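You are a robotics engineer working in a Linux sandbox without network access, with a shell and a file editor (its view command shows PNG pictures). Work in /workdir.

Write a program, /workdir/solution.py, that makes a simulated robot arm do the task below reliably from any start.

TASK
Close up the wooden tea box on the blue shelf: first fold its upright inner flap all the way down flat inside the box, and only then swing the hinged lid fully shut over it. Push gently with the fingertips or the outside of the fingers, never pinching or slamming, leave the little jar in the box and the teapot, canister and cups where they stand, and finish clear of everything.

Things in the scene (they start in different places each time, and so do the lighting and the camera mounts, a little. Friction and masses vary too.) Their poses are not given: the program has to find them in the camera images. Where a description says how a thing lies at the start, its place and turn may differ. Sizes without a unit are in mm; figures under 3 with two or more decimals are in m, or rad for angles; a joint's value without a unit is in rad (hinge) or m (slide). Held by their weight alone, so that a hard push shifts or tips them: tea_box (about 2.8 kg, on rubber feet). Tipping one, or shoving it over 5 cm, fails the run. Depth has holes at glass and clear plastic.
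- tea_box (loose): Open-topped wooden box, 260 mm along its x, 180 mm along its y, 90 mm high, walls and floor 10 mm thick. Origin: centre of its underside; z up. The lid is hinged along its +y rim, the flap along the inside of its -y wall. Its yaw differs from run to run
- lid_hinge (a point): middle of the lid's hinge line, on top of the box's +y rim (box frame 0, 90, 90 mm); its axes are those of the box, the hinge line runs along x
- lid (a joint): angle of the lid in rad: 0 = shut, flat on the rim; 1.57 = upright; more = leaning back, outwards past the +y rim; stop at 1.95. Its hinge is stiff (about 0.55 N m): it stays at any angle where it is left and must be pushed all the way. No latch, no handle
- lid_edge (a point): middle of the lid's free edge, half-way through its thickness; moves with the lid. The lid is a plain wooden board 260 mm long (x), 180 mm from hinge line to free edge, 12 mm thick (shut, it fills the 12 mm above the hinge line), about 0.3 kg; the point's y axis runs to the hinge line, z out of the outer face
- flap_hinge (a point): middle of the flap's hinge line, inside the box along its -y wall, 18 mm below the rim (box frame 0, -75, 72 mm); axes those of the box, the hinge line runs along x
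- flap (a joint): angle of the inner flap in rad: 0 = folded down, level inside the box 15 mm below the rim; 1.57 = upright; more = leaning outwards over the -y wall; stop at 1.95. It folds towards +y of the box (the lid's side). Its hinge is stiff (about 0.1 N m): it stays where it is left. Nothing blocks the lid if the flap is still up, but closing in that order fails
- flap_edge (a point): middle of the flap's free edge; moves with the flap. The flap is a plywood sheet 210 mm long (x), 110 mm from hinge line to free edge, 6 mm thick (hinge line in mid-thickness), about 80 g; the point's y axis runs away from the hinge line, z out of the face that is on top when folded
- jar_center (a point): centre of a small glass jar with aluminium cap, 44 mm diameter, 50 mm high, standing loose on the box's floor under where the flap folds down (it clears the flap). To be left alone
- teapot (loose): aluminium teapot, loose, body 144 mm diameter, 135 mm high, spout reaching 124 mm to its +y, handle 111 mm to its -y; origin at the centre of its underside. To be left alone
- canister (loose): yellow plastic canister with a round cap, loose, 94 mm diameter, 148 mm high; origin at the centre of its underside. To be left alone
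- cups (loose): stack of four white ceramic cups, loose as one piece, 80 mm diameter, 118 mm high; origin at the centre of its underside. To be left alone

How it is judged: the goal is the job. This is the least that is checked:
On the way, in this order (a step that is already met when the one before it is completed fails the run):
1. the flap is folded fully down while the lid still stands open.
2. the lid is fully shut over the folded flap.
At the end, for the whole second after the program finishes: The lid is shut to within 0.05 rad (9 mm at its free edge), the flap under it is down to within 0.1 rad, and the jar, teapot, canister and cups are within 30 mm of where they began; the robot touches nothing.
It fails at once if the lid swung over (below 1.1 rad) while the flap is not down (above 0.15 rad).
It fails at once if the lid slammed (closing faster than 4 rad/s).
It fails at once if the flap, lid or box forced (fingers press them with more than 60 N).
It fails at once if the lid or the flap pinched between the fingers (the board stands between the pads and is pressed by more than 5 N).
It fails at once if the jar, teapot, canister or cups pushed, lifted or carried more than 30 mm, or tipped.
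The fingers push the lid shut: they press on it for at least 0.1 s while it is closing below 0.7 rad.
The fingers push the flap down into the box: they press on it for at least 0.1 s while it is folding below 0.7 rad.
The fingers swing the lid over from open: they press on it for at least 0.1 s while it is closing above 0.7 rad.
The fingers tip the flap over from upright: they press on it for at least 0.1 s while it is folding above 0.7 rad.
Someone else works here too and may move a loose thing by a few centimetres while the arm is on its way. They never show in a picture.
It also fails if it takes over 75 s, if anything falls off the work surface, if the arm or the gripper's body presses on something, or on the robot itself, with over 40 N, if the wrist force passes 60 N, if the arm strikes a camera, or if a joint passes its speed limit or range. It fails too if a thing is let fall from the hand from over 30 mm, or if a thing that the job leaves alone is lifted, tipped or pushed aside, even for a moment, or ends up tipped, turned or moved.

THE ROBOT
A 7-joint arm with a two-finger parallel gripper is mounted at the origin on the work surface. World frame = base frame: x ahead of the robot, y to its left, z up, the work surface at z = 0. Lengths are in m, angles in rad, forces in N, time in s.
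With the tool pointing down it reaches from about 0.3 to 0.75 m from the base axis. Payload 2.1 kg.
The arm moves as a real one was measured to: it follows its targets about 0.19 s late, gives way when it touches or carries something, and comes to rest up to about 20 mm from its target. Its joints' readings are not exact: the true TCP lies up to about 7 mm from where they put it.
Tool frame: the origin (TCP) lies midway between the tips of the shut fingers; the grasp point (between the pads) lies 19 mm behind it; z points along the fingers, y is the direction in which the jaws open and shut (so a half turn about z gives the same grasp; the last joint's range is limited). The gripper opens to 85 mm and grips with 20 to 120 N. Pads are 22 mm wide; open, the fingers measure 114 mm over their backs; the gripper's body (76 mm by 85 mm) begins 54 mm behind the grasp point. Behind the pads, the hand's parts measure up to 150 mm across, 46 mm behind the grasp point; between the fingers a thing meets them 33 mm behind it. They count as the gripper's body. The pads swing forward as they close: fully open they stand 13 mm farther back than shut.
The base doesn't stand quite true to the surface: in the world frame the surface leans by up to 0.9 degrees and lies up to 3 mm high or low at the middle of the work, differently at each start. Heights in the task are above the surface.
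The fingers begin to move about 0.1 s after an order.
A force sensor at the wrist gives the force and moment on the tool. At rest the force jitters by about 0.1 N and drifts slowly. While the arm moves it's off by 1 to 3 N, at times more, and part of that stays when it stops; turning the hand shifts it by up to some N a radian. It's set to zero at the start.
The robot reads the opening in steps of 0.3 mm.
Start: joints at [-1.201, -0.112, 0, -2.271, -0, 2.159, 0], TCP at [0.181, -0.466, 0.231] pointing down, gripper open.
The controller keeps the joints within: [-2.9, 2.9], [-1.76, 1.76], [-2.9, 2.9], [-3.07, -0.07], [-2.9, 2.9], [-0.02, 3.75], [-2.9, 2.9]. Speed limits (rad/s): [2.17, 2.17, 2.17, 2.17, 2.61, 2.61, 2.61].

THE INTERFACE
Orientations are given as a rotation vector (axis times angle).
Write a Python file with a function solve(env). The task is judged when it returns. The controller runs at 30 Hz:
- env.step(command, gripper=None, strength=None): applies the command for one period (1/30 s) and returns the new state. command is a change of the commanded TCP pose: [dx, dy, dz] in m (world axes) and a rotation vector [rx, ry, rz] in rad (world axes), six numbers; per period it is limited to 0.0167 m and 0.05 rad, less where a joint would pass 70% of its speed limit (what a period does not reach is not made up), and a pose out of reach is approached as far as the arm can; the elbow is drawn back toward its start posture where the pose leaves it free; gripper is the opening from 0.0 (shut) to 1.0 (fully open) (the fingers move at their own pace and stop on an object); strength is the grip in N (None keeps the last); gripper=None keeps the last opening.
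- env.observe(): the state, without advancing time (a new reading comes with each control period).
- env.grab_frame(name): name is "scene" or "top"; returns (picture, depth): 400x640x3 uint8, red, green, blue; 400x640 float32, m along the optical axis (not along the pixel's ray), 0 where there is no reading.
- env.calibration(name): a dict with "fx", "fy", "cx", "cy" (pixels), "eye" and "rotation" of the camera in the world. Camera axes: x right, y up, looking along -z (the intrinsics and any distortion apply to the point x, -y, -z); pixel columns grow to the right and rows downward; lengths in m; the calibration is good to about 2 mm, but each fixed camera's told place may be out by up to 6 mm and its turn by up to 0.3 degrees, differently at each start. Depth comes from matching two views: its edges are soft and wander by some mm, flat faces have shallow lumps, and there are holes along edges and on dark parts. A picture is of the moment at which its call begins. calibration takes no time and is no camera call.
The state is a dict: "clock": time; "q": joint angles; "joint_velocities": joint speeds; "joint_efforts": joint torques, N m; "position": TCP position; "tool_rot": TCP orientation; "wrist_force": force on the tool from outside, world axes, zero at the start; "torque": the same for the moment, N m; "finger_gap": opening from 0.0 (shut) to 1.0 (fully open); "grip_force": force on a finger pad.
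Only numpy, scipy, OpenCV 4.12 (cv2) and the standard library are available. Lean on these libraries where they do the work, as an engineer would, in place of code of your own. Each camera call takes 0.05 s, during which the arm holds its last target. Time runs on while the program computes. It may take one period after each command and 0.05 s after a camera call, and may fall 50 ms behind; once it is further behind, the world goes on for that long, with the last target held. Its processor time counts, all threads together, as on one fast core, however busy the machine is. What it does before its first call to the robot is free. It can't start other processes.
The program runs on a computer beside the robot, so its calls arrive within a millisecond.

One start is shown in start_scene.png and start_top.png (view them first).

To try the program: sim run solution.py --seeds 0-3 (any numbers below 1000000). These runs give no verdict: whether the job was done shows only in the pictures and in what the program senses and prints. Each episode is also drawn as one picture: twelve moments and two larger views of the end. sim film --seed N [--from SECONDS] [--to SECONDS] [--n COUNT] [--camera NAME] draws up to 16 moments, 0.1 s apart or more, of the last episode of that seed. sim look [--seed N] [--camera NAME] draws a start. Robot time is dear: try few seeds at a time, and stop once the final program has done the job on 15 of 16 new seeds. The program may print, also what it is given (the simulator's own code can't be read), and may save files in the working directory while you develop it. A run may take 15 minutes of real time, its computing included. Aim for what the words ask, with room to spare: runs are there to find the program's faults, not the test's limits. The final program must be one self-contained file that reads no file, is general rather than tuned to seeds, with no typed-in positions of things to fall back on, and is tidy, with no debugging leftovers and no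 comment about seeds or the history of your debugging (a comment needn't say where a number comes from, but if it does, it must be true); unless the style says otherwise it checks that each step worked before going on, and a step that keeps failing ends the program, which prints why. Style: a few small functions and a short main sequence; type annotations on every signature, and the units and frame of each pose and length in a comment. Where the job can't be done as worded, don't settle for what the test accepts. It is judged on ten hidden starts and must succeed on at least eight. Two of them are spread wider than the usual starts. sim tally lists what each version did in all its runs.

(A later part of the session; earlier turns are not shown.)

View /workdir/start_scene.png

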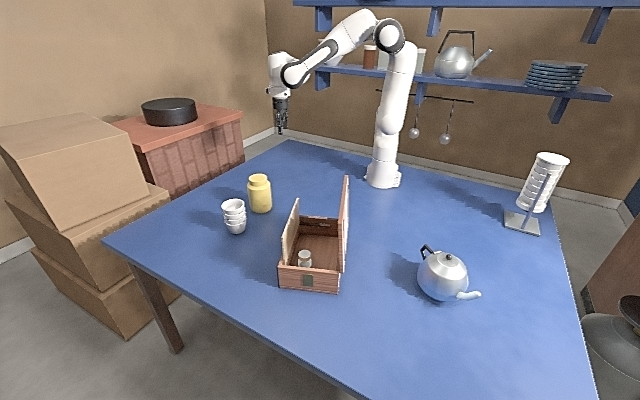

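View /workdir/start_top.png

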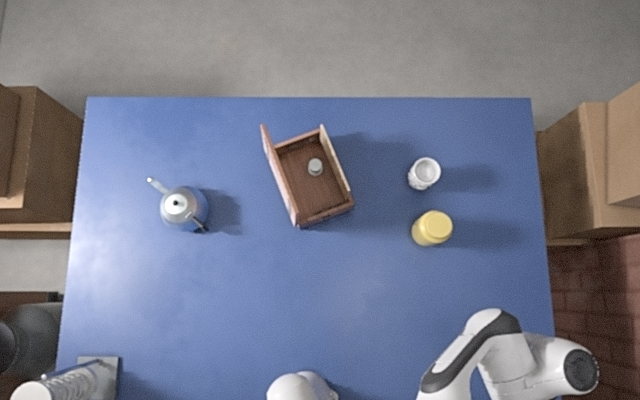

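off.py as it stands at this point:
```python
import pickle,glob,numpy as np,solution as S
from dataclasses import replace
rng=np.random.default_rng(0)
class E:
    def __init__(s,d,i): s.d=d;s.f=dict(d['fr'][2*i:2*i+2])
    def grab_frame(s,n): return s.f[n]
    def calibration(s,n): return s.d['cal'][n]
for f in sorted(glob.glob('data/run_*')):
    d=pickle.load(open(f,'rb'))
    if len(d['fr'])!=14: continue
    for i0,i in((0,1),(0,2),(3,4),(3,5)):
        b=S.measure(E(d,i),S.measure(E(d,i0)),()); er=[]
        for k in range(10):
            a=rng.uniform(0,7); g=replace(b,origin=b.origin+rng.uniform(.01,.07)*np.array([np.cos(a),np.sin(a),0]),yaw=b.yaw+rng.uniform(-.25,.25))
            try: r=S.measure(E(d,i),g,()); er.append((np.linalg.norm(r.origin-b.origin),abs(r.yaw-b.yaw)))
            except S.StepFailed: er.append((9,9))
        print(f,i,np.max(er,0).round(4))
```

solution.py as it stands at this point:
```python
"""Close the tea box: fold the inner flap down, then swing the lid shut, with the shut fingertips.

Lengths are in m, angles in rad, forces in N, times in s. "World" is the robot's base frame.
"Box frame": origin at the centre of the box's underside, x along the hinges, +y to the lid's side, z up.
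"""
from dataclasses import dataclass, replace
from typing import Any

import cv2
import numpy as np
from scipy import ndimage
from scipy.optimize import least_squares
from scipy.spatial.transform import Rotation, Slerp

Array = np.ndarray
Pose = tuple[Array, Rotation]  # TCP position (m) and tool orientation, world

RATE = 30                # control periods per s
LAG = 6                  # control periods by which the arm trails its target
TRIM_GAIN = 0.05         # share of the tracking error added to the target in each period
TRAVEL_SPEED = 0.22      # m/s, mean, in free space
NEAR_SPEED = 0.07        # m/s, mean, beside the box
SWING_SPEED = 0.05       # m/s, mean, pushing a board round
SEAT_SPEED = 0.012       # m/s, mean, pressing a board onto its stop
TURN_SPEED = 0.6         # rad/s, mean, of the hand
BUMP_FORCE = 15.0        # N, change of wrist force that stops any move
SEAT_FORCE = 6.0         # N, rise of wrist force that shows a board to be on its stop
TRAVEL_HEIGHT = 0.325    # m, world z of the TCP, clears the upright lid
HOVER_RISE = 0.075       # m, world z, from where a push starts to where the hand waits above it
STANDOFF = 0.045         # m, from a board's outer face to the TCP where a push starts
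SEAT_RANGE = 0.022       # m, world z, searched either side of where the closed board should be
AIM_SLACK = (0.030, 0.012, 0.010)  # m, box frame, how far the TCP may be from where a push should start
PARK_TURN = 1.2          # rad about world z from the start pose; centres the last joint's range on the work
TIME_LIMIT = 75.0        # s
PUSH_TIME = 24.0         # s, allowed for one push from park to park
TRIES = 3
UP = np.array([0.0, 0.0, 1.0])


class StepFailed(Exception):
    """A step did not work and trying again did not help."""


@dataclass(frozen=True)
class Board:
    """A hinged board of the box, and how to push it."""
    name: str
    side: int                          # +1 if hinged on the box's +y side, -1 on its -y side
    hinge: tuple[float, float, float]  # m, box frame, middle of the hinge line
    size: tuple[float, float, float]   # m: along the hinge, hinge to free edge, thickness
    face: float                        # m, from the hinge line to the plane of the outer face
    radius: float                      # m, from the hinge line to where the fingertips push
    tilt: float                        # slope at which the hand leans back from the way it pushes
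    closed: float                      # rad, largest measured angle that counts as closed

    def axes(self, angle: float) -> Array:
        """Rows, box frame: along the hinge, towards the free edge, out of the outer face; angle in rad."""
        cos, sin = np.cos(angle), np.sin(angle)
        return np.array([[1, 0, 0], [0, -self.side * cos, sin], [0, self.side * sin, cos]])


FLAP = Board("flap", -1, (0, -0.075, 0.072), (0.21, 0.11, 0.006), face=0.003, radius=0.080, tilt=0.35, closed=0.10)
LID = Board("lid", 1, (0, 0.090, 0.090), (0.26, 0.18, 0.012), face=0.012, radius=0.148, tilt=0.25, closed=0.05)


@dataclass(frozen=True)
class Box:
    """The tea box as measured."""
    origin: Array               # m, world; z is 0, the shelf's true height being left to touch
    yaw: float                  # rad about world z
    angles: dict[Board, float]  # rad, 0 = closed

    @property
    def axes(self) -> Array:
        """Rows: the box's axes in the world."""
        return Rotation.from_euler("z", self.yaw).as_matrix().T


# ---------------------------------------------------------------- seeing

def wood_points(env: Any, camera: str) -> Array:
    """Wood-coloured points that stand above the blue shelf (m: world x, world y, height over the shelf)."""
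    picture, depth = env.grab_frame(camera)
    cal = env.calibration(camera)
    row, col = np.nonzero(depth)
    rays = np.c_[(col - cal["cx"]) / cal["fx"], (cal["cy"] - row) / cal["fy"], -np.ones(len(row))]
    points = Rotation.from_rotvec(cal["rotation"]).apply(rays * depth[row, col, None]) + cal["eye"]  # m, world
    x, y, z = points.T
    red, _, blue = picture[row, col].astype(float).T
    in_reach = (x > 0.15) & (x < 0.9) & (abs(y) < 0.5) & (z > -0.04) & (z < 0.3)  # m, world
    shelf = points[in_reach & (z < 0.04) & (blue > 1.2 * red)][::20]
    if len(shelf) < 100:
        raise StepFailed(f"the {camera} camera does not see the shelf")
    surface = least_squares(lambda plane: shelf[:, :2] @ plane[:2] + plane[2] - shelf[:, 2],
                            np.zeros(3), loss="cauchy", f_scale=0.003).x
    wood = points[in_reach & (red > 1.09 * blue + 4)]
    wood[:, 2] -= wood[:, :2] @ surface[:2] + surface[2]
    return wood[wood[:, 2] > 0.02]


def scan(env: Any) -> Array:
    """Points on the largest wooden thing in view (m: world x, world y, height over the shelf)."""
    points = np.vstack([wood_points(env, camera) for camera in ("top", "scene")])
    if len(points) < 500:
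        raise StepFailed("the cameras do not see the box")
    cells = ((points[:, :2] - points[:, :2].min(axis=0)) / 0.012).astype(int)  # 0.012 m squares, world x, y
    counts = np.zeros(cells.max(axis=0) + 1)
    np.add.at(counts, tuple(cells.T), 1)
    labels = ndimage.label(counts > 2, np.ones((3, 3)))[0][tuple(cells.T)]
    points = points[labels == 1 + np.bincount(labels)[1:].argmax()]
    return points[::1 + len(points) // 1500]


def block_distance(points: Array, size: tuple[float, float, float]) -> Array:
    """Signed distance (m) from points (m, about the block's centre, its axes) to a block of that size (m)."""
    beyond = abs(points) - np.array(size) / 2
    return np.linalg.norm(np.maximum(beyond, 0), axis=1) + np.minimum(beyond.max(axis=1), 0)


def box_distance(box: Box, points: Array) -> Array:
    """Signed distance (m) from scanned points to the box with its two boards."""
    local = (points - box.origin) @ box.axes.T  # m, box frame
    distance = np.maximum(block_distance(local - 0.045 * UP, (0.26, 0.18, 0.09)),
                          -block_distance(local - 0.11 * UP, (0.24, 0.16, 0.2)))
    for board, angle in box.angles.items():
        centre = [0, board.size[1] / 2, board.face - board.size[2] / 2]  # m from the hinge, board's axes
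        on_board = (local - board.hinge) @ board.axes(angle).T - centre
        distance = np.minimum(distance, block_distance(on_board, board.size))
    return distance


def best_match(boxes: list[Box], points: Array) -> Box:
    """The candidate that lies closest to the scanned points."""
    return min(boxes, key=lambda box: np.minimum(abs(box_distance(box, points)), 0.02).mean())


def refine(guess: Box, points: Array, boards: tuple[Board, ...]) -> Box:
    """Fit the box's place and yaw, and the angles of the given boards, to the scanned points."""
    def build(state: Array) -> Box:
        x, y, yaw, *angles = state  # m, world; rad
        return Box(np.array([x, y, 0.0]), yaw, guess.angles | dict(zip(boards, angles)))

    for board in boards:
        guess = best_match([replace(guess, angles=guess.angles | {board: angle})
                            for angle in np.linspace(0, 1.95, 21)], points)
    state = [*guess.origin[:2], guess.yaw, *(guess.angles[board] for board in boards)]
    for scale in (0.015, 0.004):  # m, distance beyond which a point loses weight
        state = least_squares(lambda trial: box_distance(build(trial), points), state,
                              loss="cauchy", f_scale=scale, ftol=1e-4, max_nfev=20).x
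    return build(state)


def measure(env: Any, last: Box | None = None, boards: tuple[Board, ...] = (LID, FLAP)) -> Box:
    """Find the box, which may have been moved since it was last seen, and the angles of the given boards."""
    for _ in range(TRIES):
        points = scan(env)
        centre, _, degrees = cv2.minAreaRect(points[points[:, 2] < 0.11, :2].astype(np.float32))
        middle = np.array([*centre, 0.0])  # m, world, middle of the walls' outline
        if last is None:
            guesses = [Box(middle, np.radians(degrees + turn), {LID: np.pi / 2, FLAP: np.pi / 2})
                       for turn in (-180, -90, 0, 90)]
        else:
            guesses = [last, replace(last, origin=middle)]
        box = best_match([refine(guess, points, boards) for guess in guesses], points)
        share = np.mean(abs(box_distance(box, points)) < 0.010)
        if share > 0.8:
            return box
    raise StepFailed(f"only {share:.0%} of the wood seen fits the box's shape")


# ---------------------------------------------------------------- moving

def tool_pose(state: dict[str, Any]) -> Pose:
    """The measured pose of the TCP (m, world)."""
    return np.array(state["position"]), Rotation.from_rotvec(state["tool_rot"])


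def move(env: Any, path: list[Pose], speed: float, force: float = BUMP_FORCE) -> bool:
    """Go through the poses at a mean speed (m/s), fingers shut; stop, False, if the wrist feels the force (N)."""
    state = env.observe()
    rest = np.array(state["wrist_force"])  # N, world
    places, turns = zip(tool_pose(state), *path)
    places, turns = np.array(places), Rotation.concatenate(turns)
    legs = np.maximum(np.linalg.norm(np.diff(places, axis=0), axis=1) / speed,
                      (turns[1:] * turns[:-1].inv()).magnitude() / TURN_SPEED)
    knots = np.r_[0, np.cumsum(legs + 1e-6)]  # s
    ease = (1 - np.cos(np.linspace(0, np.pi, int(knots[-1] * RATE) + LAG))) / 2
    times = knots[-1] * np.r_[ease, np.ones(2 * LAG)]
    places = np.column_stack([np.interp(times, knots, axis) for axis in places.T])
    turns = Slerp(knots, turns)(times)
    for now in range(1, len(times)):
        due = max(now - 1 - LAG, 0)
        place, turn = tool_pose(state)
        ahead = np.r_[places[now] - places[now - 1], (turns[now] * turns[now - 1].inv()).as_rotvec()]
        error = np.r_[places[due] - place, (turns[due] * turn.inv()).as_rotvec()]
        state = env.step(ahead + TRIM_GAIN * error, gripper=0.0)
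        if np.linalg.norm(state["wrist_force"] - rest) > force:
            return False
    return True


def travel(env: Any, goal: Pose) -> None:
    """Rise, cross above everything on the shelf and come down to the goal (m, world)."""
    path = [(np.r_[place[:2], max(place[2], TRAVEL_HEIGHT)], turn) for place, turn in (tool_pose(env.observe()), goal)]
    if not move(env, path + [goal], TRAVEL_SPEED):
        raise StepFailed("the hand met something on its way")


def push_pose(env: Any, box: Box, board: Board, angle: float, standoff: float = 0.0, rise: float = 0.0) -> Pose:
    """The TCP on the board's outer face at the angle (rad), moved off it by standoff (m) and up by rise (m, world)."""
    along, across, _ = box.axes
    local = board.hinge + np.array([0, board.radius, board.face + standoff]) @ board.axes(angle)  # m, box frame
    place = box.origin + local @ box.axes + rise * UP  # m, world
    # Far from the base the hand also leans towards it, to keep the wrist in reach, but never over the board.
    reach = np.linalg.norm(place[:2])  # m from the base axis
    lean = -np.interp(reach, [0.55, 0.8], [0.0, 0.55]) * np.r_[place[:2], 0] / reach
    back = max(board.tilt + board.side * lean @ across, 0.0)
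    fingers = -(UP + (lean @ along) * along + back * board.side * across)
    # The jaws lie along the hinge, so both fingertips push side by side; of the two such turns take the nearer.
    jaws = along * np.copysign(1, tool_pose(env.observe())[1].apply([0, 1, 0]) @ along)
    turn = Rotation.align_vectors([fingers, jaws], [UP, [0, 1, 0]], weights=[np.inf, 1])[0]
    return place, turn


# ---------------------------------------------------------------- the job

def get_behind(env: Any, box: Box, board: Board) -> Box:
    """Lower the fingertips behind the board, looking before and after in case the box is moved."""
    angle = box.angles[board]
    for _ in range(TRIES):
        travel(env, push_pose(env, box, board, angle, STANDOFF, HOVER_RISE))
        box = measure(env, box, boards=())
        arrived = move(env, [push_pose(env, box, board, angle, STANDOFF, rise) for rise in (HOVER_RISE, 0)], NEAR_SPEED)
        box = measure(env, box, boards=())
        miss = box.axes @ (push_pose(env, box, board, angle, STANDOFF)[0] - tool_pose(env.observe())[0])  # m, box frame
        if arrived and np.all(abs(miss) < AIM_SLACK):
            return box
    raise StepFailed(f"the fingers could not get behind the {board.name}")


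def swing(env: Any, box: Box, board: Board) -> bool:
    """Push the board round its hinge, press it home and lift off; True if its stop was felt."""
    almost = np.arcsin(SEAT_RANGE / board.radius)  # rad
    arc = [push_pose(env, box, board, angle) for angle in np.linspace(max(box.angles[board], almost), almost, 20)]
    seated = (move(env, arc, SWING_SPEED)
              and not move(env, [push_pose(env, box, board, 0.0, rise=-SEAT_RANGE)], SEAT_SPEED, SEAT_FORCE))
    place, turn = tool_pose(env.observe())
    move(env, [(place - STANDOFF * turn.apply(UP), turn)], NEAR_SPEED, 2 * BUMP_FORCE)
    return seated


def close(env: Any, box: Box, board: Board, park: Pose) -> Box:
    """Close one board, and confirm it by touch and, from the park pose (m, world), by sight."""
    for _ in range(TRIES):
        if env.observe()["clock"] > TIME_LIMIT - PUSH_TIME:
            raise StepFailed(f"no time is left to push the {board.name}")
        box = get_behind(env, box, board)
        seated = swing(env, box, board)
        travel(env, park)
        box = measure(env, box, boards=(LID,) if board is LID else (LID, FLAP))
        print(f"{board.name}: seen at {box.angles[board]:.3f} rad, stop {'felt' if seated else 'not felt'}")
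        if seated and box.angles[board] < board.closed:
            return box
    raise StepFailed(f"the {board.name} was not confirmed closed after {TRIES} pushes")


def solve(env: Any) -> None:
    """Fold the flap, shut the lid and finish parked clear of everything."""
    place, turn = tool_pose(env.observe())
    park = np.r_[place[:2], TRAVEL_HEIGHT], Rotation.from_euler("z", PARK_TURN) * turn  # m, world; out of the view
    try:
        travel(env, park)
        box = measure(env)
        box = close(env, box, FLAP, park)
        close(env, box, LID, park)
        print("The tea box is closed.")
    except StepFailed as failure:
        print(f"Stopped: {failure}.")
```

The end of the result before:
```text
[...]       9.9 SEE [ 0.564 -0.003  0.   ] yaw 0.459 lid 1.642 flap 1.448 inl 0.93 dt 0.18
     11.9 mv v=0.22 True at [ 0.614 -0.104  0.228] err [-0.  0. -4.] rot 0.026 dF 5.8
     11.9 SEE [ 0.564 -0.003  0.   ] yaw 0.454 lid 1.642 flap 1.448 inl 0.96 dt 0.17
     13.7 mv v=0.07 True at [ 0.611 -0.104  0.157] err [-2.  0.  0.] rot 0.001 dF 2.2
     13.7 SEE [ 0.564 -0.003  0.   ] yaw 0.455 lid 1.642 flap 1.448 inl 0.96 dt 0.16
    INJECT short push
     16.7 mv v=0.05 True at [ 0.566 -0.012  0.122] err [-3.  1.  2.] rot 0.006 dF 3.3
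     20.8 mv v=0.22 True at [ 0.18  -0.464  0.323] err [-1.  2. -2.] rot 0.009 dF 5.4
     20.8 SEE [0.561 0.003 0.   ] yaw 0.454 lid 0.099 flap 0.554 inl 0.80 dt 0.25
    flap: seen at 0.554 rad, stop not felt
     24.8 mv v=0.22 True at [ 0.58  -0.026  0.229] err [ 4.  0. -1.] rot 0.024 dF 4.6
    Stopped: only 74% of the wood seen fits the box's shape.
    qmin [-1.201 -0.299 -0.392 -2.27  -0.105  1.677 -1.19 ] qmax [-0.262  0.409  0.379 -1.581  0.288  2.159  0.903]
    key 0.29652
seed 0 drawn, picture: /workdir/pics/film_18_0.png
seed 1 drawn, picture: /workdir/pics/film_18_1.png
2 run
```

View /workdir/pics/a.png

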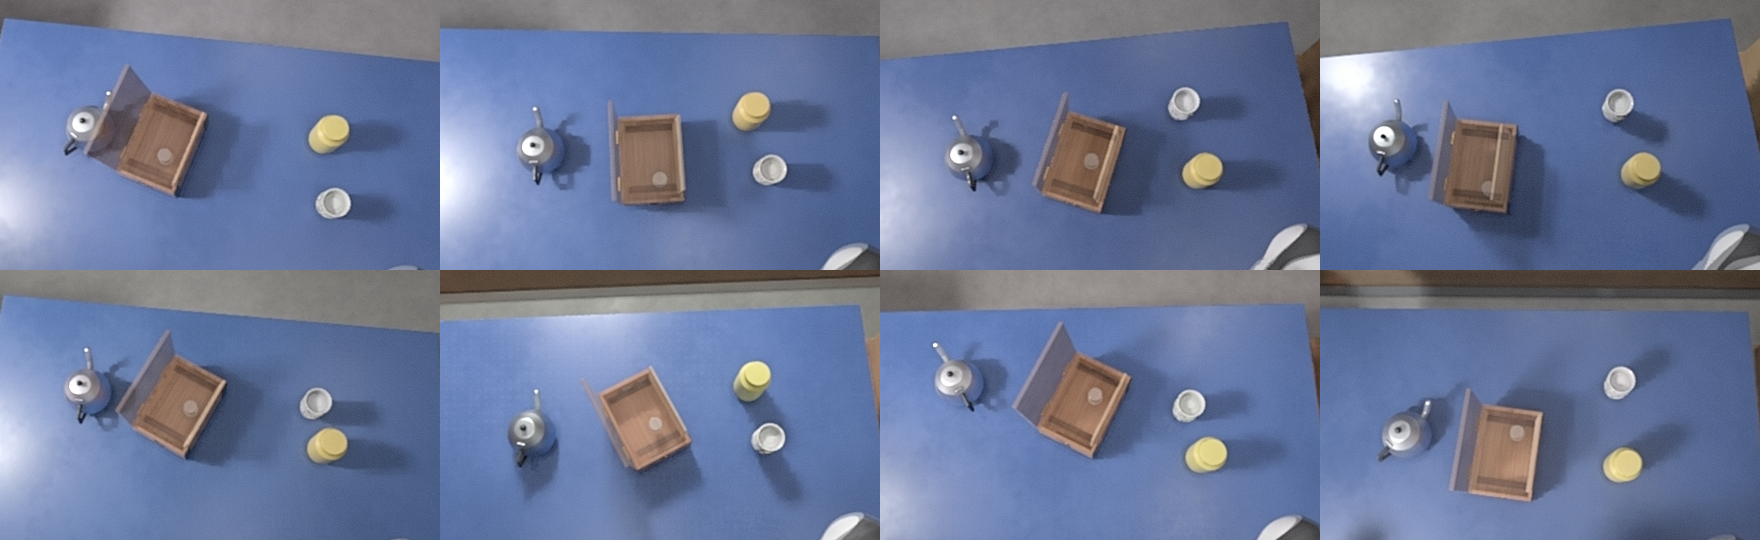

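```bash
cd /workdir; python3 - <<'E'
s=open('solution.py').read()
def rep(a,b):
    global s
    assert s.count(a)==1,a
    s=s.replace(a,b)
rep("""    for board in boards:
        guess = best_match([replace(guess, angles=guess.angles | {board: angle})
                            for angle in np.linspace(0, 1.95, 21)], points)
    state = [*guess.origin[:2], guess.yaw, *(guess.angles[board] for board in boards)]
""","""    place = [*guess.origin[:2], guess.yaw]  # m, world; rad
    grid = product(np.linspace(0, 1.95, 14), repeat=len(boards))  # rad, over the hinges' range
    coarse = best_match([build(np.r_[place, angles]) for angles in grid], points)
    state = [*place, *(coarse.angles[board] for board in boards)]
""")
rep("from typing","from itertools import product\nfrom typing")
open('solution.py','w').write(s)
E
cat > off2.py <<'E'
import pickle,glob,time,numpy as np,solution as S
from dataclasses import replace
rng=np.random.default_rng(0)
class E:
    def __init__(s,d,i,noise=0):
        s.f={n:(np.clip(f[0]*(1+noise*rng.uniform(-.05,.05,3))*(1+noise*rng.uniform(-.4,.2)),0,255).astype('u1'),f[1]) for n,f in d['fr'][2*i:2*i+2]}
        s.c={n:dict(c,eye=c['eye']+noise*rng.uniform(-.004,.004,3)) for n,c in d['cal'].items()}
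    def grab_frame(s,n): return s.f[n]
    def calibration(s,n): return s.c[n]
for f in sorted(glob.glob('data/run_*')):
    d=pickle.load(open(f,'rb')); n=len(d['fr'])//2
    last=None
    for i in {7:(0,3,6),9:(0,5),12:(0,5,8,11)}[n]:
        bs=(S.LID,) if i>5 else (S.LID,S.FLAP)
        t=time.process_time(); b=S.measure(E(d,i),last,bs); t=time.process_time()-t; er=[]
        for k in range(8):
            a=rng.uniform(0,7); g=last and replace(last,origin=b.origin+rng.uniform(0,.06)*np.array([np.cos(a),np.sin(a),0]),yaw=b.yaw+rng.uniform(-.2,.2))
            e=E(d,i,1)
            try: r=S.measure(e,g,bs); er.append((*abs(b.axes@(r.origin-b.origin))[:2],abs(r.yaw-b.yaw),*[abs(r.angles[x]-b.angles[x]) for x in(S.LID,S.FLAP)],np.mean(abs(S.box_distance(r,S.scan(e)))>.01)))
            except S.StepFailed as x: print(x)
        print(f[9:16],i,np.round(list(b.angles.values()),3),'maxerr',np.max(er,0).round(3),round(t,2)); last=b
E
python3 off2.py
```

```text
0.26794 0 [1.772 1.725] maxerr [0.005 0.003 0.009 0.016 2.892 0.17 ] 1.06
0.26794 5 [1.764 0.011] maxerr [0.01  0.004 0.005 0.009 0.007 0.035] 0.53
0.28515 0 [1.552 1.67 ] maxerr [0.003 0.003 0.01  0.018 0.02  0.061] 1.04
0.28515 3 [1.557 0.024] maxerr [0.003 0.003 0.011 0.017 0.008 0.047] 0.68
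0.28515 6 [0.003 0.024] maxerr [0.003 0.003 0.009 0.002 0.    0.001] 0.36
0.28819 0 [1.507 1.472] maxerr [0.006 0.008 0.003 0.004 0.084 0.043] 1.07
0.28819 3 [1.504 0.031] maxerr [0.012 0.004 0.062 0.003 0.015 0.034] 0.67
0.28819 6 [0.003 0.031] maxerr [0.01  0.006 0.006 0.003 0.    0.007] 0.35
0.29055 0 [1.506 1.401] maxerr [0.004 0.005 0.033 0.035 0.038 0.04 ] 1.02
0.29055 3 [1.49  0.029] maxerr [0.009 0.005 0.017 0.019 0.014 0.032] 0.71
0.29055 6 [0.01  0.029] maxerr [0.01  0.008 0.057 0.002 0.    0.004] 0.33
0.29289 0 [1.567 1.717] maxerr [0.004 0.004 0.007 0.005 0.007 0.068] 0.98
0.29289 3 [1.572 0.015] maxerr [0.005 0.004 0.007 0.005 0.016 0.029] 0.67
0.29289 6 [0.002 0.015] maxerr [0.004 0.003 0.009 0.002 0.    0.005] 0.47
0.29652 0 [1.642 1.448] maxerr [0.006 0.006 0.015 0.035 0.108 0.083] 0.99
0.29652 5 [1.639 0.522] maxerr [0.004 0.004 0.012 0.015 0.015 0.072] 0.67
0.29807 0 [1.749 1.575] maxerr [0.007 0.008 0.021 0.077 0.129 0.038] 1.05
0.29807 5 [1.751 0.024] maxerr [0.011 0.008 0.028 0.079 0.015 0.033] 0.54
0.29807 8 [0.554 0.024] maxerr [0.006 0.01  0.083 0.046 0.    0.038] 0.41
0.29807 11 [0.006 0.024] maxerr [0.009 0.009 0.049 0.002 0.    0.004] 0.41
0.33131 0 [1.617 1.632] maxerr [0.003 0.002 0.01  0.018 0.018 0.063] 0.97
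0.33131 3 [1.609 0.03 ] maxerr [0.004 0.002 0.007 0.007 0.018 0.027] 0.68
0.33131 6 [0.006 0.03 ] maxerr [0.007 0.005 0.023 0.002 0.    0.002] 0.4
```

```bash
cd /workdir; python3 - <<'E'
s=open('solution.py').read()
a=s.index("    place = [*guess.origin[:2], guess.yaw]"); b=s.index("    return build(state)")
s=s[:a]+'''    box = guess
    bounds = np.array([(-np.inf, np.inf)] * 3 + [(-0.1, 2.05)] * len(boards)).T  # the angles', rad
    for scale in (0.015, 0.006, 0.004):  # m, distance beyond which a point loses weight
        place = [*box.origin[:2], box.yaw]  # m, world; rad
        grid = product(np.linspace(0, 1.95, 14), repeat=len(boards))  # rad, over the hinges' range
        box = best_match([box] + [build(np.r_[place, angles]) for angles in grid], points[::3])
        state = place + [box.angles[board] for board in boards]
        box = build(least_squares(lambda trial: box_distance(build(trial), points), state, bounds=bounds,
                                  loss="cauchy", f_scale=scale, ftol=1e-4, max_nfev=20).x)
    return box'''+s[b+len("    return build(state)"):]
s=s.replace("(0.015, 0.006, 0.004)","(0.015, 0.004)")
open('solution.py','w').write(s)
E
sed -i 's/range(8)/range(14)/' off2.py; sed 's/range(14)/range(8)/' off2.py > off3.py; (python3 -u off3.py 2>/dev/null | head -1) & python3 off2.py; wait
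```

```text
0.26794 0 [1.772 1.725] maxerr [0.005 0.003 0.009 0.016 0.077 0.081] 1.02
0.26794 0 [1.772 1.725] maxerr [0.007 0.003 0.046 0.049 0.077 0.081] 1.07
0.26794 5 [1.764 0.011] maxerr [0.01  0.004 0.008 0.01  0.008 0.035] 0.75
0.28515 0 [1.552 1.67 ] maxerr [0.003 0.003 0.008 0.017 0.017 0.075] 1.08
0.28515 3 [1.557 0.024] maxerr [0.005 0.006 0.015 0.034 0.012 0.046] 0.73
0.28515 6 [0.003 0.024] maxerr [0.004 0.005 0.008 0.003 0.    0.001] 0.53
0.28819 0 [1.507 1.472] maxerr [0.012 0.009 0.006 0.011 0.131 0.056] 1.26
0.28819 3 [1.504 0.031] maxerr [0.013 0.004 0.005 0.01  0.015 0.038] 0.67
0.28819 6 [0.003 0.031] maxerr [0.007 0.007 0.071 0.003 0.    0.006] 0.44
0.29055 0 [1.506 1.401] maxerr [0.009 0.004 0.019 0.015 0.061 0.046] 1.08
0.29055 3 [1.49  0.029] maxerr [0.007 0.008 0.012 0.023 0.017 0.037] 0.78
0.29055 6 [0.01  0.029] maxerr [0.01  0.009 0.009 0.003 0.    0.003] 0.4
0.29289 0 [1.567 1.717] maxerr [0.004 0.004 0.009 0.006 0.018 0.105] 1.07
0.29289 3 [1.572 0.015] maxerr [0.005 0.003 0.007 0.005 0.021 0.047] 0.66
0.29289 6 [0.002 0.015] maxerr [0.004 0.003 0.053 0.002 0.    0.003] 0.43
0.29652 0 [1.643 1.447] maxerr [0.004 0.008 0.015 0.04  0.134 0.099] 1.04
0.29652 5 [1.639 0.522] maxerr [0.006 0.004 0.007 0.023 0.027 0.058] 0.66
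0.29807 0 [1.749 1.575] maxerr [0.008 0.007 0.014 0.073 0.112 0.049] 1.17
0.29807 5 [1.751 0.024] maxerr [0.008 0.009 0.048 0.083 0.011 0.039] 0.77
0.29807 8 [0.554 0.024] maxerr [0.009 0.012 0.013 0.045 0.    0.039] 0.47
0.29807 11 [0.006 0.024] maxerr [0.01  0.01  0.058 0.003 0.    0.005] 0.41
0.33131 0 [1.617 1.632] maxerr [0.004 0.003 0.016 0.02  0.028 0.073] 1.06
0.33131 3 [1.609 0.03 ] maxerr [0.003 0.003 0.017 0.007 0.016 0.033] 0.75
0.33131 6 [0.006 0.03 ] maxerr [0.004 0.007 0.024 0.002 0.    0.003] 0.44
```

```bash
cd /workdir; sed -i "s/  # the angles', rad/  # x, y, yaw free; angles in rad/" solution.py; sed -n '18,40p;128,175p;225,290p' solution.py; sim run solution.py --seeds 1000-1007
```

```text

RATE = 30                # control periods per s
LAG = 6                  # control periods by which the arm trails its target
TRIM_GAIN = 0.05         # share of the tracking error added to the target in each period
TRAVEL_SPEED = 0.22      # m/s, mean, in free space
NEAR_SPEED = 0.07        # m/s, mean, beside the box
SWING_SPEED = 0.05       # m/s, mean, pushing a board round
SEAT_SPEED = 0.012       # m/s, mean, pressing a board onto its stop
TURN_SPEED = 0.6         # rad/s, mean, of the hand
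BUMP_FORCE = 15.0        # N, change of wrist force that stops any move
SEAT_FORCE = 6.0         # N, rise of wrist force that shows a board to be on its stop
TRAVEL_HEIGHT = 0.325    # m, world z of the TCP, clears the upright lid
HOVER_RISE = 0.075       # m, world z, from where a push starts to where the hand waits above it
STANDOFF = 0.045         # m, from a board's outer face to the TCP where a push starts
SEAT_RANGE = 0.022       # m, world z, searched either side of where the closed board should be
AIM_SLACK = (0.030, 0.012, 0.010)  # m, box frame, how far the TCP may be from where a push should start
PARK_TURN = 1.2          # rad about world z from the start pose; centres the last joint's range on the work
TIME_LIMIT = 75.0        # s
PUSH_TIME = 24.0         # s, allowed for one push from park to park
TRIES = 3
UP = np.array([0.0, 0.0, 1.0])


        on_board = (local - board.hinge) @ board.axes(angle).T - centre
        distance = np.minimum(distance, block_distance(on_board, board.size))
    return distance


def best_match(boxes: list[Box], points: Array) -> Box:
    """The candidate that lies closest to the scanned points."""
    return min(boxes, key=lambda box: np.minimum(abs(box_distance(box, points)), 0.02).mean())


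def refine(guess: Box, points: Array, boards: tuple[Board, ...]) -> Box:
    """Fit the box's place and yaw, and the angles of the given boards, to the scanned points."""
    def build(state: Array) -> Box:
        x, y, yaw, *angles = state  # m, world; rad
        return Box(np.array([x, y, 0.0]), yaw, guess.angles | dict(zip(boards, angles)))

    box = guess
    bounds = np.array([(-np.inf, np.inf)] * 3 + [(-0.1, 2.05)] * len(boards)).T  # x, y, yaw free; angles in rad
    for scale in (0.015, 0.004):  # m, distance beyond which a point loses weight
        place = [*box.origin[:2], box.yaw]  # m, world; rad
        grid = product(np.linspace(0, 1.95, 14), repeat=len(boards))  # rad, over the hinges' range
        box = best_match([box] + [build(np.r_[place, angles]) for angles in grid], points[::3])
        state = place + [box.angles[board] for board in boards]
        box = build(least_squares(lambda trial: box_distance(build(trial), points), state, bounds=bounds,
                                  loss="cauchy", f_scale=scale, ftol=1e-4, max_nfev=20).x)
    return box


def measure(env: Any, last: Box | None = None, boards: tuple[Board, ...] = (LID, FLAP)) -> Box:
    """Find the box, which may have been moved since it was last seen, and the angles of the given boards."""
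    for _ in range(TRIES):
        points = scan(env)
        centre, _, degrees = cv2.minAreaRect(points[points[:, 2] < 0.11, :2].astype(np.float32))
        middle = np.array([*centre, 0.0])  # m, world, middle of the walls' outline
        if last is None:
            guesses = [Box(middle, np.radians(degrees + turn), {LID: np.pi / 2, FLAP: np.pi / 2})
                       for turn in (-180, -90, 0, 90)]
        else:
            guesses = [last, replace(last, origin=middle)]
        box = best_match([refine(guess, points, boards) for guess in guesses], points)
        share = np.mean(abs(box_distance(box, points)) < 0.010)
        if share > 0.8:
            return box
    raise StepFailed(f"only {share:.0%} of the wood seen fits the box's shape")


# ---------------------------------------------------------------- moving

    return place, turn


# ---------------------------------------------------------------- the job

def get_behind(env: Any, box: Box, board: Board) -> Box:
    """Lower the fingertips behind the board, looking before and after in case the box is moved."""
    angle = box.angles[board]
    for _ in range(TRIES):
        travel(env, push_pose(env, box, board, angle, STANDOFF, HOVER_RISE))
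        box = measure(env, box, boards=())
        arrived = move(env, [push_pose(env, box, board, angle, STANDOFF, rise) for rise in (HOVER_RISE, 0)], NEAR_SPEED)
        box = measure(env, box, boards=())
        miss = box.axes @ (push_pose(env, box, board, angle, STANDOFF)[0] - tool_pose(env.observe())[0])  # m, box frame
        if arrived and np.all(abs(miss) < AIM_SLACK):
            return box
    raise StepFailed(f"the fingers could not get behind the {board.name}")


def swing(env: Any, box: Box, board: Board) -> bool:
    """Push the board round its hinge, press it home and lift off; True if its stop was felt."""
    almost = np.arcsin(SEAT_RANGE / board.radius)  # rad
    arc = [push_pose(env, box, board, angle) for angle in np.linspace(max(box.angles[board], almost), almost, 20)]
    seated = (move(env, arc, SWING_SPEED)
              and not move(env, [push_pose(env, box, board, 0.0, rise=-SEAT_RANGE)], SEAT_SPEED, SEAT_FORCE))
    place, turn = tool_pose(env.observe())
    move(env, [(place - STANDOFF * turn.apply(UP), turn)], NEAR_SPEED, 2 * BUMP_FORCE)
    return seated


def close(env: Any, box: Box, board: Board, park: Pose) -> Box:
    """Close one board, and confirm it by touch and, from the park pose (m, world), by sight."""
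    for _ in range(TRIES):
        if env.observe()["clock"] > TIME_LIMIT - PUSH_TIME:
            raise StepFailed(f"no time is left to push the {board.name}")
        box = get_behind(env, box, board)
        seated = swing(env, box, board)
        travel(env, park)
        box = measure(env, box, boards=(LID,) if board is LID else (LID, FLAP))
        print(f"{board.name}: seen at {box.angles[board]:.3f} rad, stop {'felt' if seated else 'not felt'}")
        if seated and box.angles[board] < board.closed:
            return box
    raise StepFailed(f"the {board.name} was not confirmed closed after {TRIES} pushes")


def solve(env: Any) -> None:
    """Fold the flap, shut the lid and finish parked clear of everything."""
    place, turn = tool_pose(env.observe())
    park = np.r_[place[:2], TRAVEL_HEIGHT], Rotation.from_euler("z", PARK_TURN) * turn  # m, world; out of the view
    try:
        travel(env, park)
        box = measure(env)
        box = close(env, box, FLAP, park)
        close(env, box, LID, park)
        print("The tea box is closed.")
    except StepFailed as failure:
        print(f"Stopped: {failure}.")
seed 1000: ran (41.34 s, 1.48 s of it while the program computed)
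  peaks (forces smoothed over 0.04 s; joint_speed as a share of its limit): {'wrist_N': 11.2, 'joint_speed': 0.33}
  printed:
    flap: seen at 0.029 rad, stop felt
    lid: seen at 0.005 rad, stop felt
    The tea box is closed.
seed 1001: ran (38.43 s, 1.46 s of it while the program computed)
  peaks (forces smoothed over 0.04 s; joint_speed as a share of its limit): {'wrist_N': 8.28, 'joint_speed': 0.6}
  printed:
    flap: seen at 0.025 rad, stop felt
    lid: seen at 0.007 rad, stop felt
    The tea box is closed.
seed 1002: ran (39.78 s, 1.38 s of it while the program computed)
  peaks (forces smoothed over 0.04 s; joint_speed as a share of its limit): {'wrist_N': 10.15, 'joint_speed': 0.33}
  printed:
    flap: seen at 0.010 rad, stop felt
    lid: seen at 0.003 rad, stop felt
    The tea box is closed.
seed 1003: ran (40.94 s, 1.44 s of it while the program computed)
  peaks (forces smoothed over 0.04 s; joint_speed as a share of its limit): {'wrist_N': 10.25, 'joint_speed': 0.6}
  printed:
    flap: seen at 0.012 rad, stop felt
    lid: seen at -0.002 rad, stop felt
    The tea box is closed.
seed 1004: ran (40.79 s, 1.36 s of it while the program computed)
  peaks (forces smoothed over 0.04 s; joint_speed as a share of its limit): {'wrist_N': 8.76, 'joint_speed': 0.33}
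  printed:
    flap: seen at 0.032 rad, stop felt
    lid: seen at 0.006 rad, stop felt
    The tea box is closed.
seed 1005: ran (41.32 s, 1.32 s of it while the program computed)
  peaks (forces smoothed over 0.04 s; joint_speed as a share of its limit): {'wrist_N': 7.82, 'joint_speed': 0.57}
  printed:
    flap: seen at 0.007 rad, stop felt
    lid: seen at 0.005 rad, stop felt
    The tea box is closed.
seed 1006: ran (39.34 s, 1.18 s of it while the program computed)
  peaks (forces smoothed over 0.04 s; joint_speed as a share of its limit): {'wrist_N': 9.24, 'joint_speed': 0.33}
  printed:
    flap: seen at 0.018 rad, stop felt
    lid: seen at -0.001 rad, stop felt
    The tea box is closed.
seed 1007: ran (39.71 s, 1.31 s of it while the program computed)
  peaks (forces smoothed over 0.04 s; joint_speed as a share of its limit): {'wrist_N': 8.0, 'joint_speed': 0.33}
  printed:
    flap: seen at 0.016 rad, stop felt
    lid: seen at 0.008 rad, stop felt
    The tea box is closed.
seed 1000 drawn, picture: /workdir/pics/film_26_1000.png
seed 1001 drawn, picture: /workdir/pics/film_26_1001.png
seed 1002 drawn, picture: /workdir/pics/film_26_1002.png
seed 1003 drawn, picture: /workdir/pics/film_26_1003.png
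seed 1004 drawn, picture: /workdir/pics/film_26_1004.png
seed 1005 drawn, picture: /workdir/pics/film_26_1005.png
seed 1006 drawn, picture: /workdir/pics/film_26_1006.png
seed 1007 drawn, picture: /workdir/pics/film_26_1007.png
8 run
```

```bash
cd /workdir; sim tally; ls pics; if ! ls pics/film_*_1008.png 2>/dev/null; then sim run solution.py --seeds 1008-1015 | grep -v drawn; fi
python3 - <<'E'
import cv2,glob,numpy as np
T=[]
for s in range(1000,1016):
    im=cv2.imread(glob.glob(f'pics/film_*_{s}.png')[0])
    c=lambda r,k:cv2.resize(im[r*225+70:r*225+200,k*300+70:k*300+260],(304,208),interpolation=cv2.INTER_CUBIC)
    t=np.hstack([c(0,0),c(1,1),c(2,3)]); cv2.putText(t,str(s),(4,200),0,.6,(0,255,255),2); T.append(t)
for n,o in(('a',0),('b',8)):
    cv2.imwrite(f'pics/{n}.png',np.vstack([np.hstack(T[o+i:o+i+2]) for i in range(0,8,2)]))
E
```

View /workdir/pics/a.png

View /workdir/pics/b.png

```text
version 1, cap.py: 8 runs, on seeds 0-7; peak wrist force 0 N, highest fall 0 mm, largest shift of a thing to be left alone 0 mm
version 2, dev.py: 2 runs, on seeds 0-1; peak wrist force 10 N, highest fall 0 mm, largest shift of a thing to be left alone 0 mm
version 3, dev.py: 6 runs, on seeds 2-7; peak wrist force 10 N, highest fall 0 mm, largest shift of a thing to be left alone 0 mm
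version 4, dev_inject.py: 2 runs, on seeds 0-1; peak wrist force 9 N, highest fall 0 mm, largest shift of a thing to be left alone 0 mm
version 5, solution.py as it stands: 8 runs, on seeds 1000-1007; peak wrist force 11 N, highest fall 0 mm, largest shift of a thing to be left alone 0 mm
a.png
b.png
film_10_0.png
film_10_1.png
film_16_2.png
film_16_3.png
film_16_4.png
film_16_5.png
film_16_6.png
film_16_7.png
film_18_0.png
film_18_1.png
film_26_1000.png
film_26_1001.png
film_26_1002.png
film_26_1003.png
film_26_1004.png
film_26_1005.png
film_26_1006.png
film_26_1007.png
part_0_1.png
seed 1008: ran (41.53 s, 1.49 s of it while the program computed)
  peaks (forces smoothed over 0.04 s; joint_speed as a share of its limit): {'wrist_N': 8.08, 'joint_speed': 0.48}
  printed:
    flap: seen at 0.022 rad, stop felt
    lid: seen at 0.008 rad, stop felt
    The tea box is closed.
seed 1009: ran (39.78 s, 1.32 s of it while the program computed)
  peaks (forces smoothed over 0.04 s; joint_speed as a share of its limit): {'wrist_N': 9.21, 'joint_speed': 0.33}
  printed:
    flap: seen at 0.029 rad, stop felt
    lid: seen at 0.002 rad, stop felt
    The tea box is closed.
seed 1010: ran (40.63 s, 1.23 s of it while the program computed)
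  peaks (forces smoothed over 0.04 s; joint_speed as a share of its limit): {'wrist_N': 9.01, 'joint_speed': 0.5}
  printed:
    flap: seen at 0.026 rad, stop felt
    lid: seen at 0.001 rad, stop felt
    The tea box is closed.
seed 1011: ran (40.14 s, 1.44 s of it while the program computed)
  peaks (forces smoothed over 0.04 s; joint_speed as a share of its limit): {'wrist_N': 10.2, 'joint_speed': 0.33}
  printed:
    flap: seen at 0.013 rad, stop felt
    lid: seen at 0.001 rad, stop felt
    The tea box is closed.
seed 1012: ran (41.57 s, 1.23 s of it while the program computed)
  peaks (forces smoothed over 0.04 s; joint_speed as a share of its limit): {'wrist_N': 8.72, 'joint_speed': 0.51}
  printed:
    flap: seen at 0.010 rad, stop felt
    lid: seen at 0.005 rad, stop felt
    The tea box is closed.
seed 1013: ran (45.78 s, 1.44 s of it while the program computed)
  peaks (forces smoothed over 0.04 s; joint_speed as a share of its limit): {'wrist_N': 10.45, 'joint_speed': 0.33}
  printed:
    flap: seen at 0.024 rad, stop felt
    lid: seen at 0.002 rad, stop felt
    The tea box is closed.
seed 1014: ran (40.49 s, 1.29 s of it while the program computed)
  peaks (forces smoothed over 0.04 s; joint_speed as a share of its limit): {'wrist_N': 7.88, 'joint_speed': 0.53}
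  printed:
    flap: seen at 0.015 rad, stop felt
    lid: seen at 0.005 rad, stop felt
    The tea box is closed.
seed 1015: ran (40.85 s, 1.62 s of it while the program computed)
  peaks (forces smoothed over 0.04 s; joint_speed as a share of its limit): {'wrist_N': 10.18, 'joint_speed': 0.33}
  printed:
    flap: seen at 0.035 rad, stop felt
    lid: seen at 0.014 rad, stop felt
    The tea box is closed.
8 run
```

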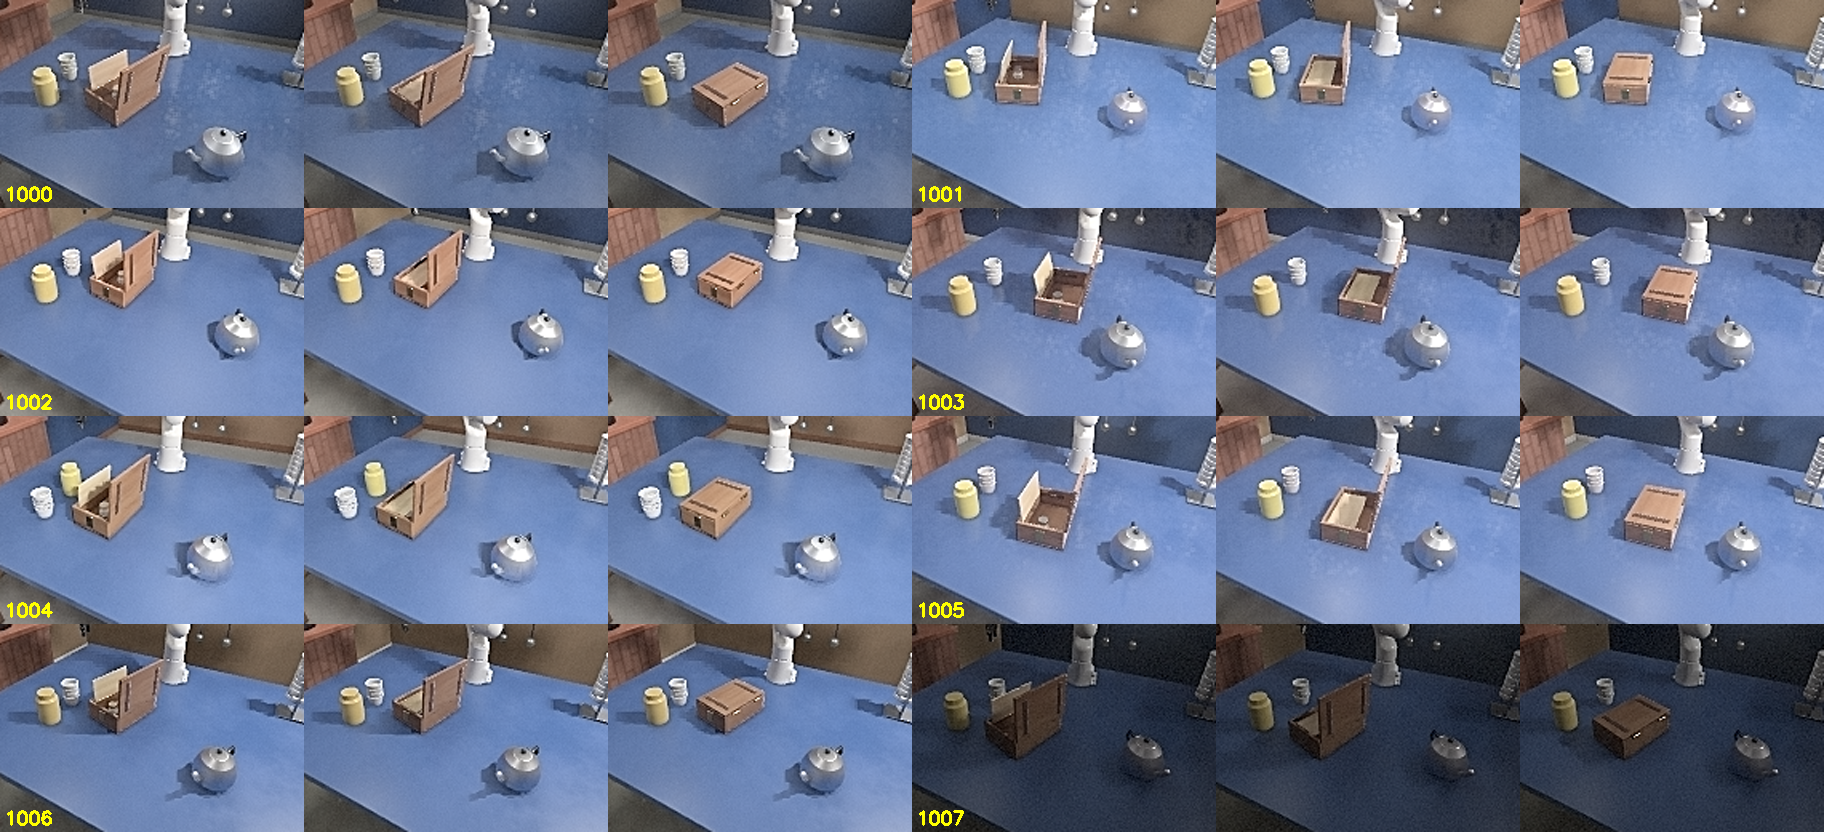

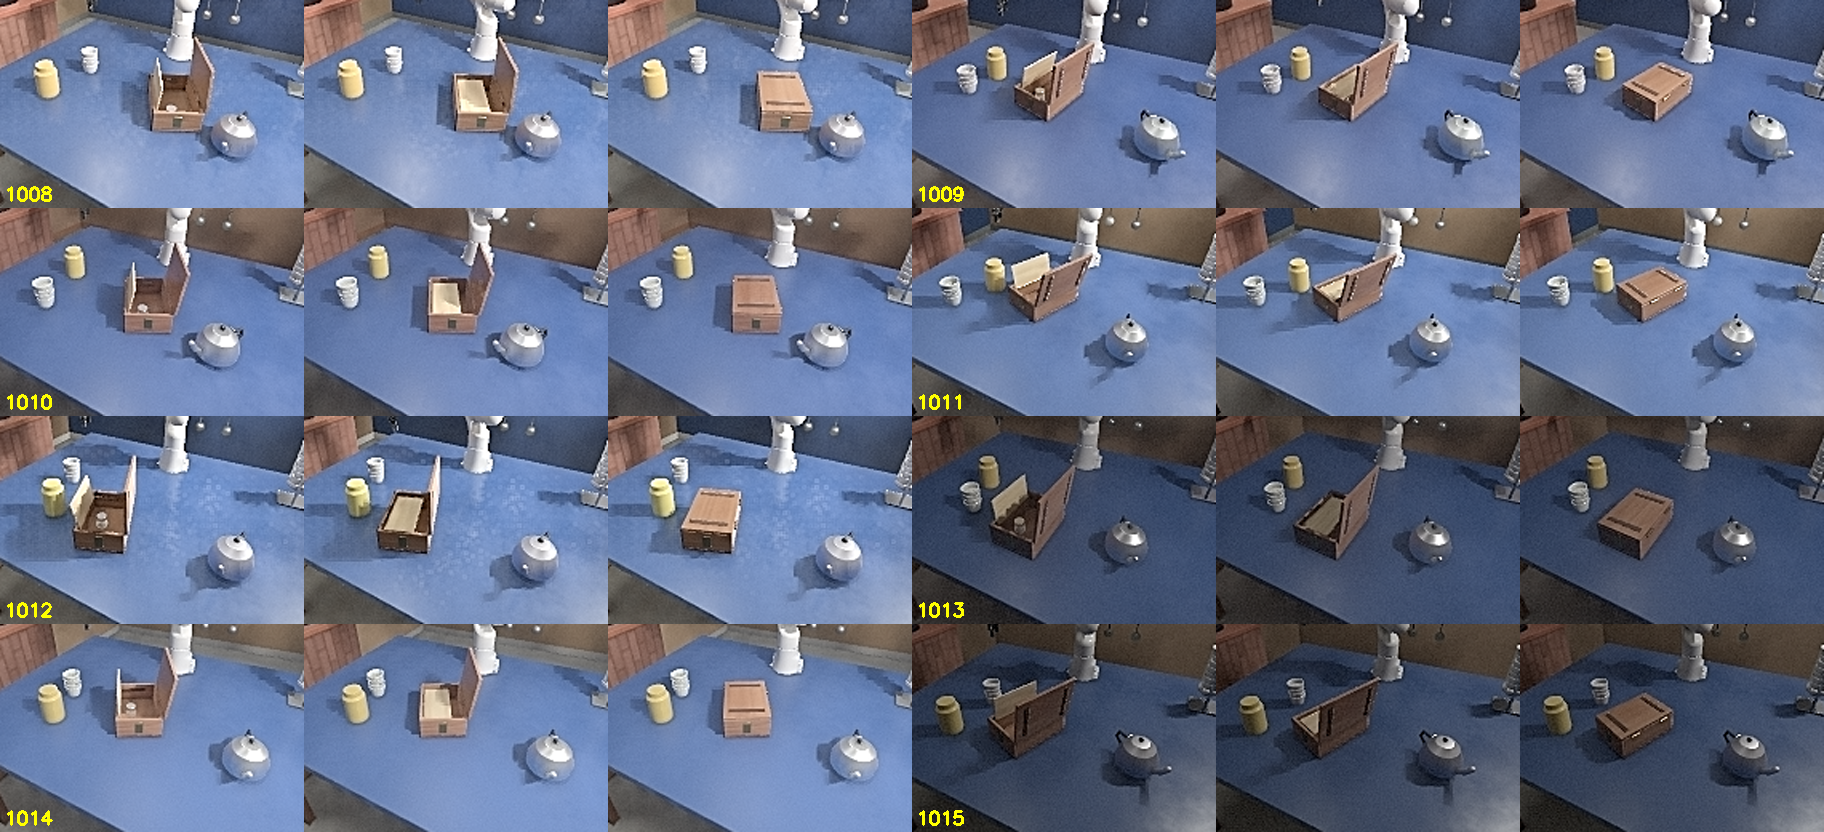

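```bash
cd /workdir; sim tally | tail -1; p=$(sim film --seed 1013 --from 6 --to 36 --n 16 --camera scene | sed 's/picture: //'); cp $p pics/a.png
```

View /workdir/pics/a.png

```text
version 5, solution.py as it stands: 16 runs, on seeds 1000-1015; peak wrist force 11 N, highest fall 0 mm, largest shift of a thing to be left alone 0 mm
```

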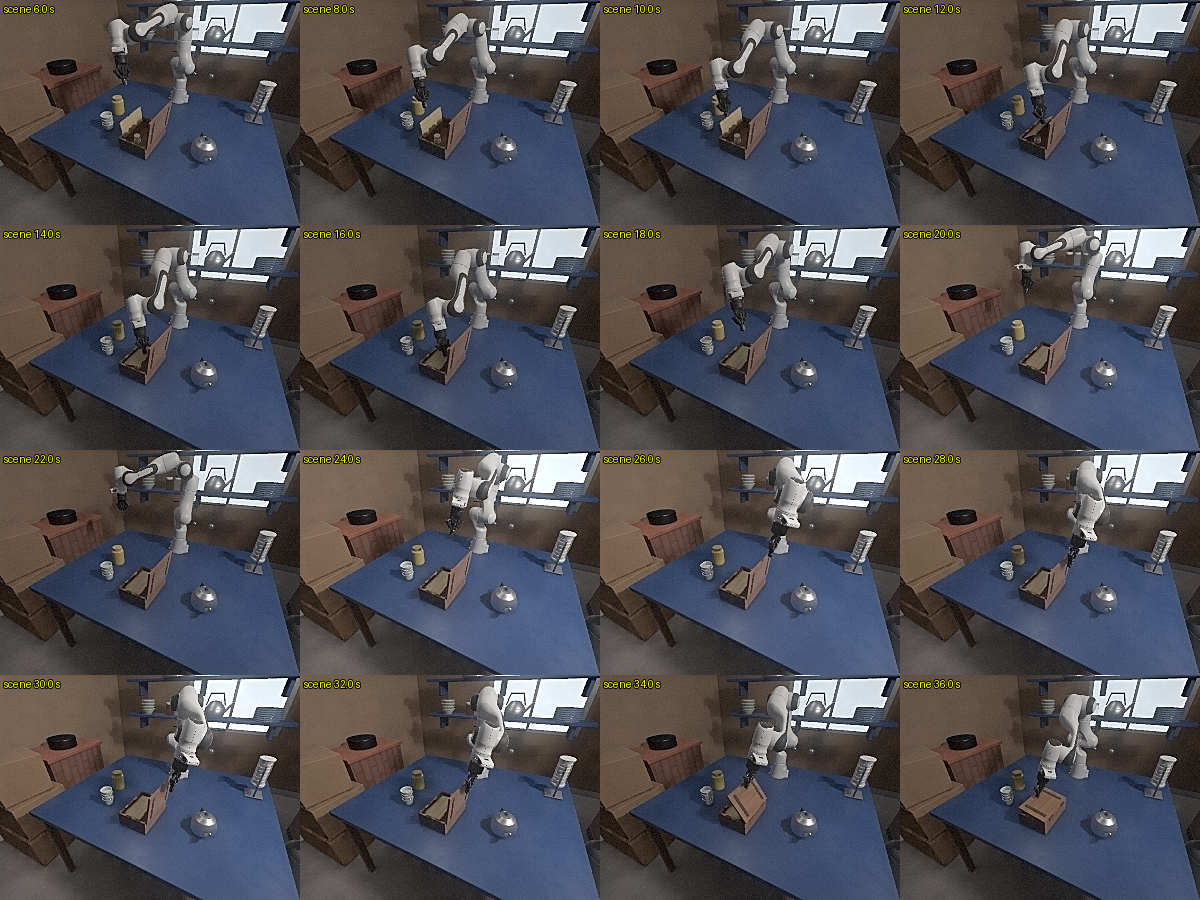

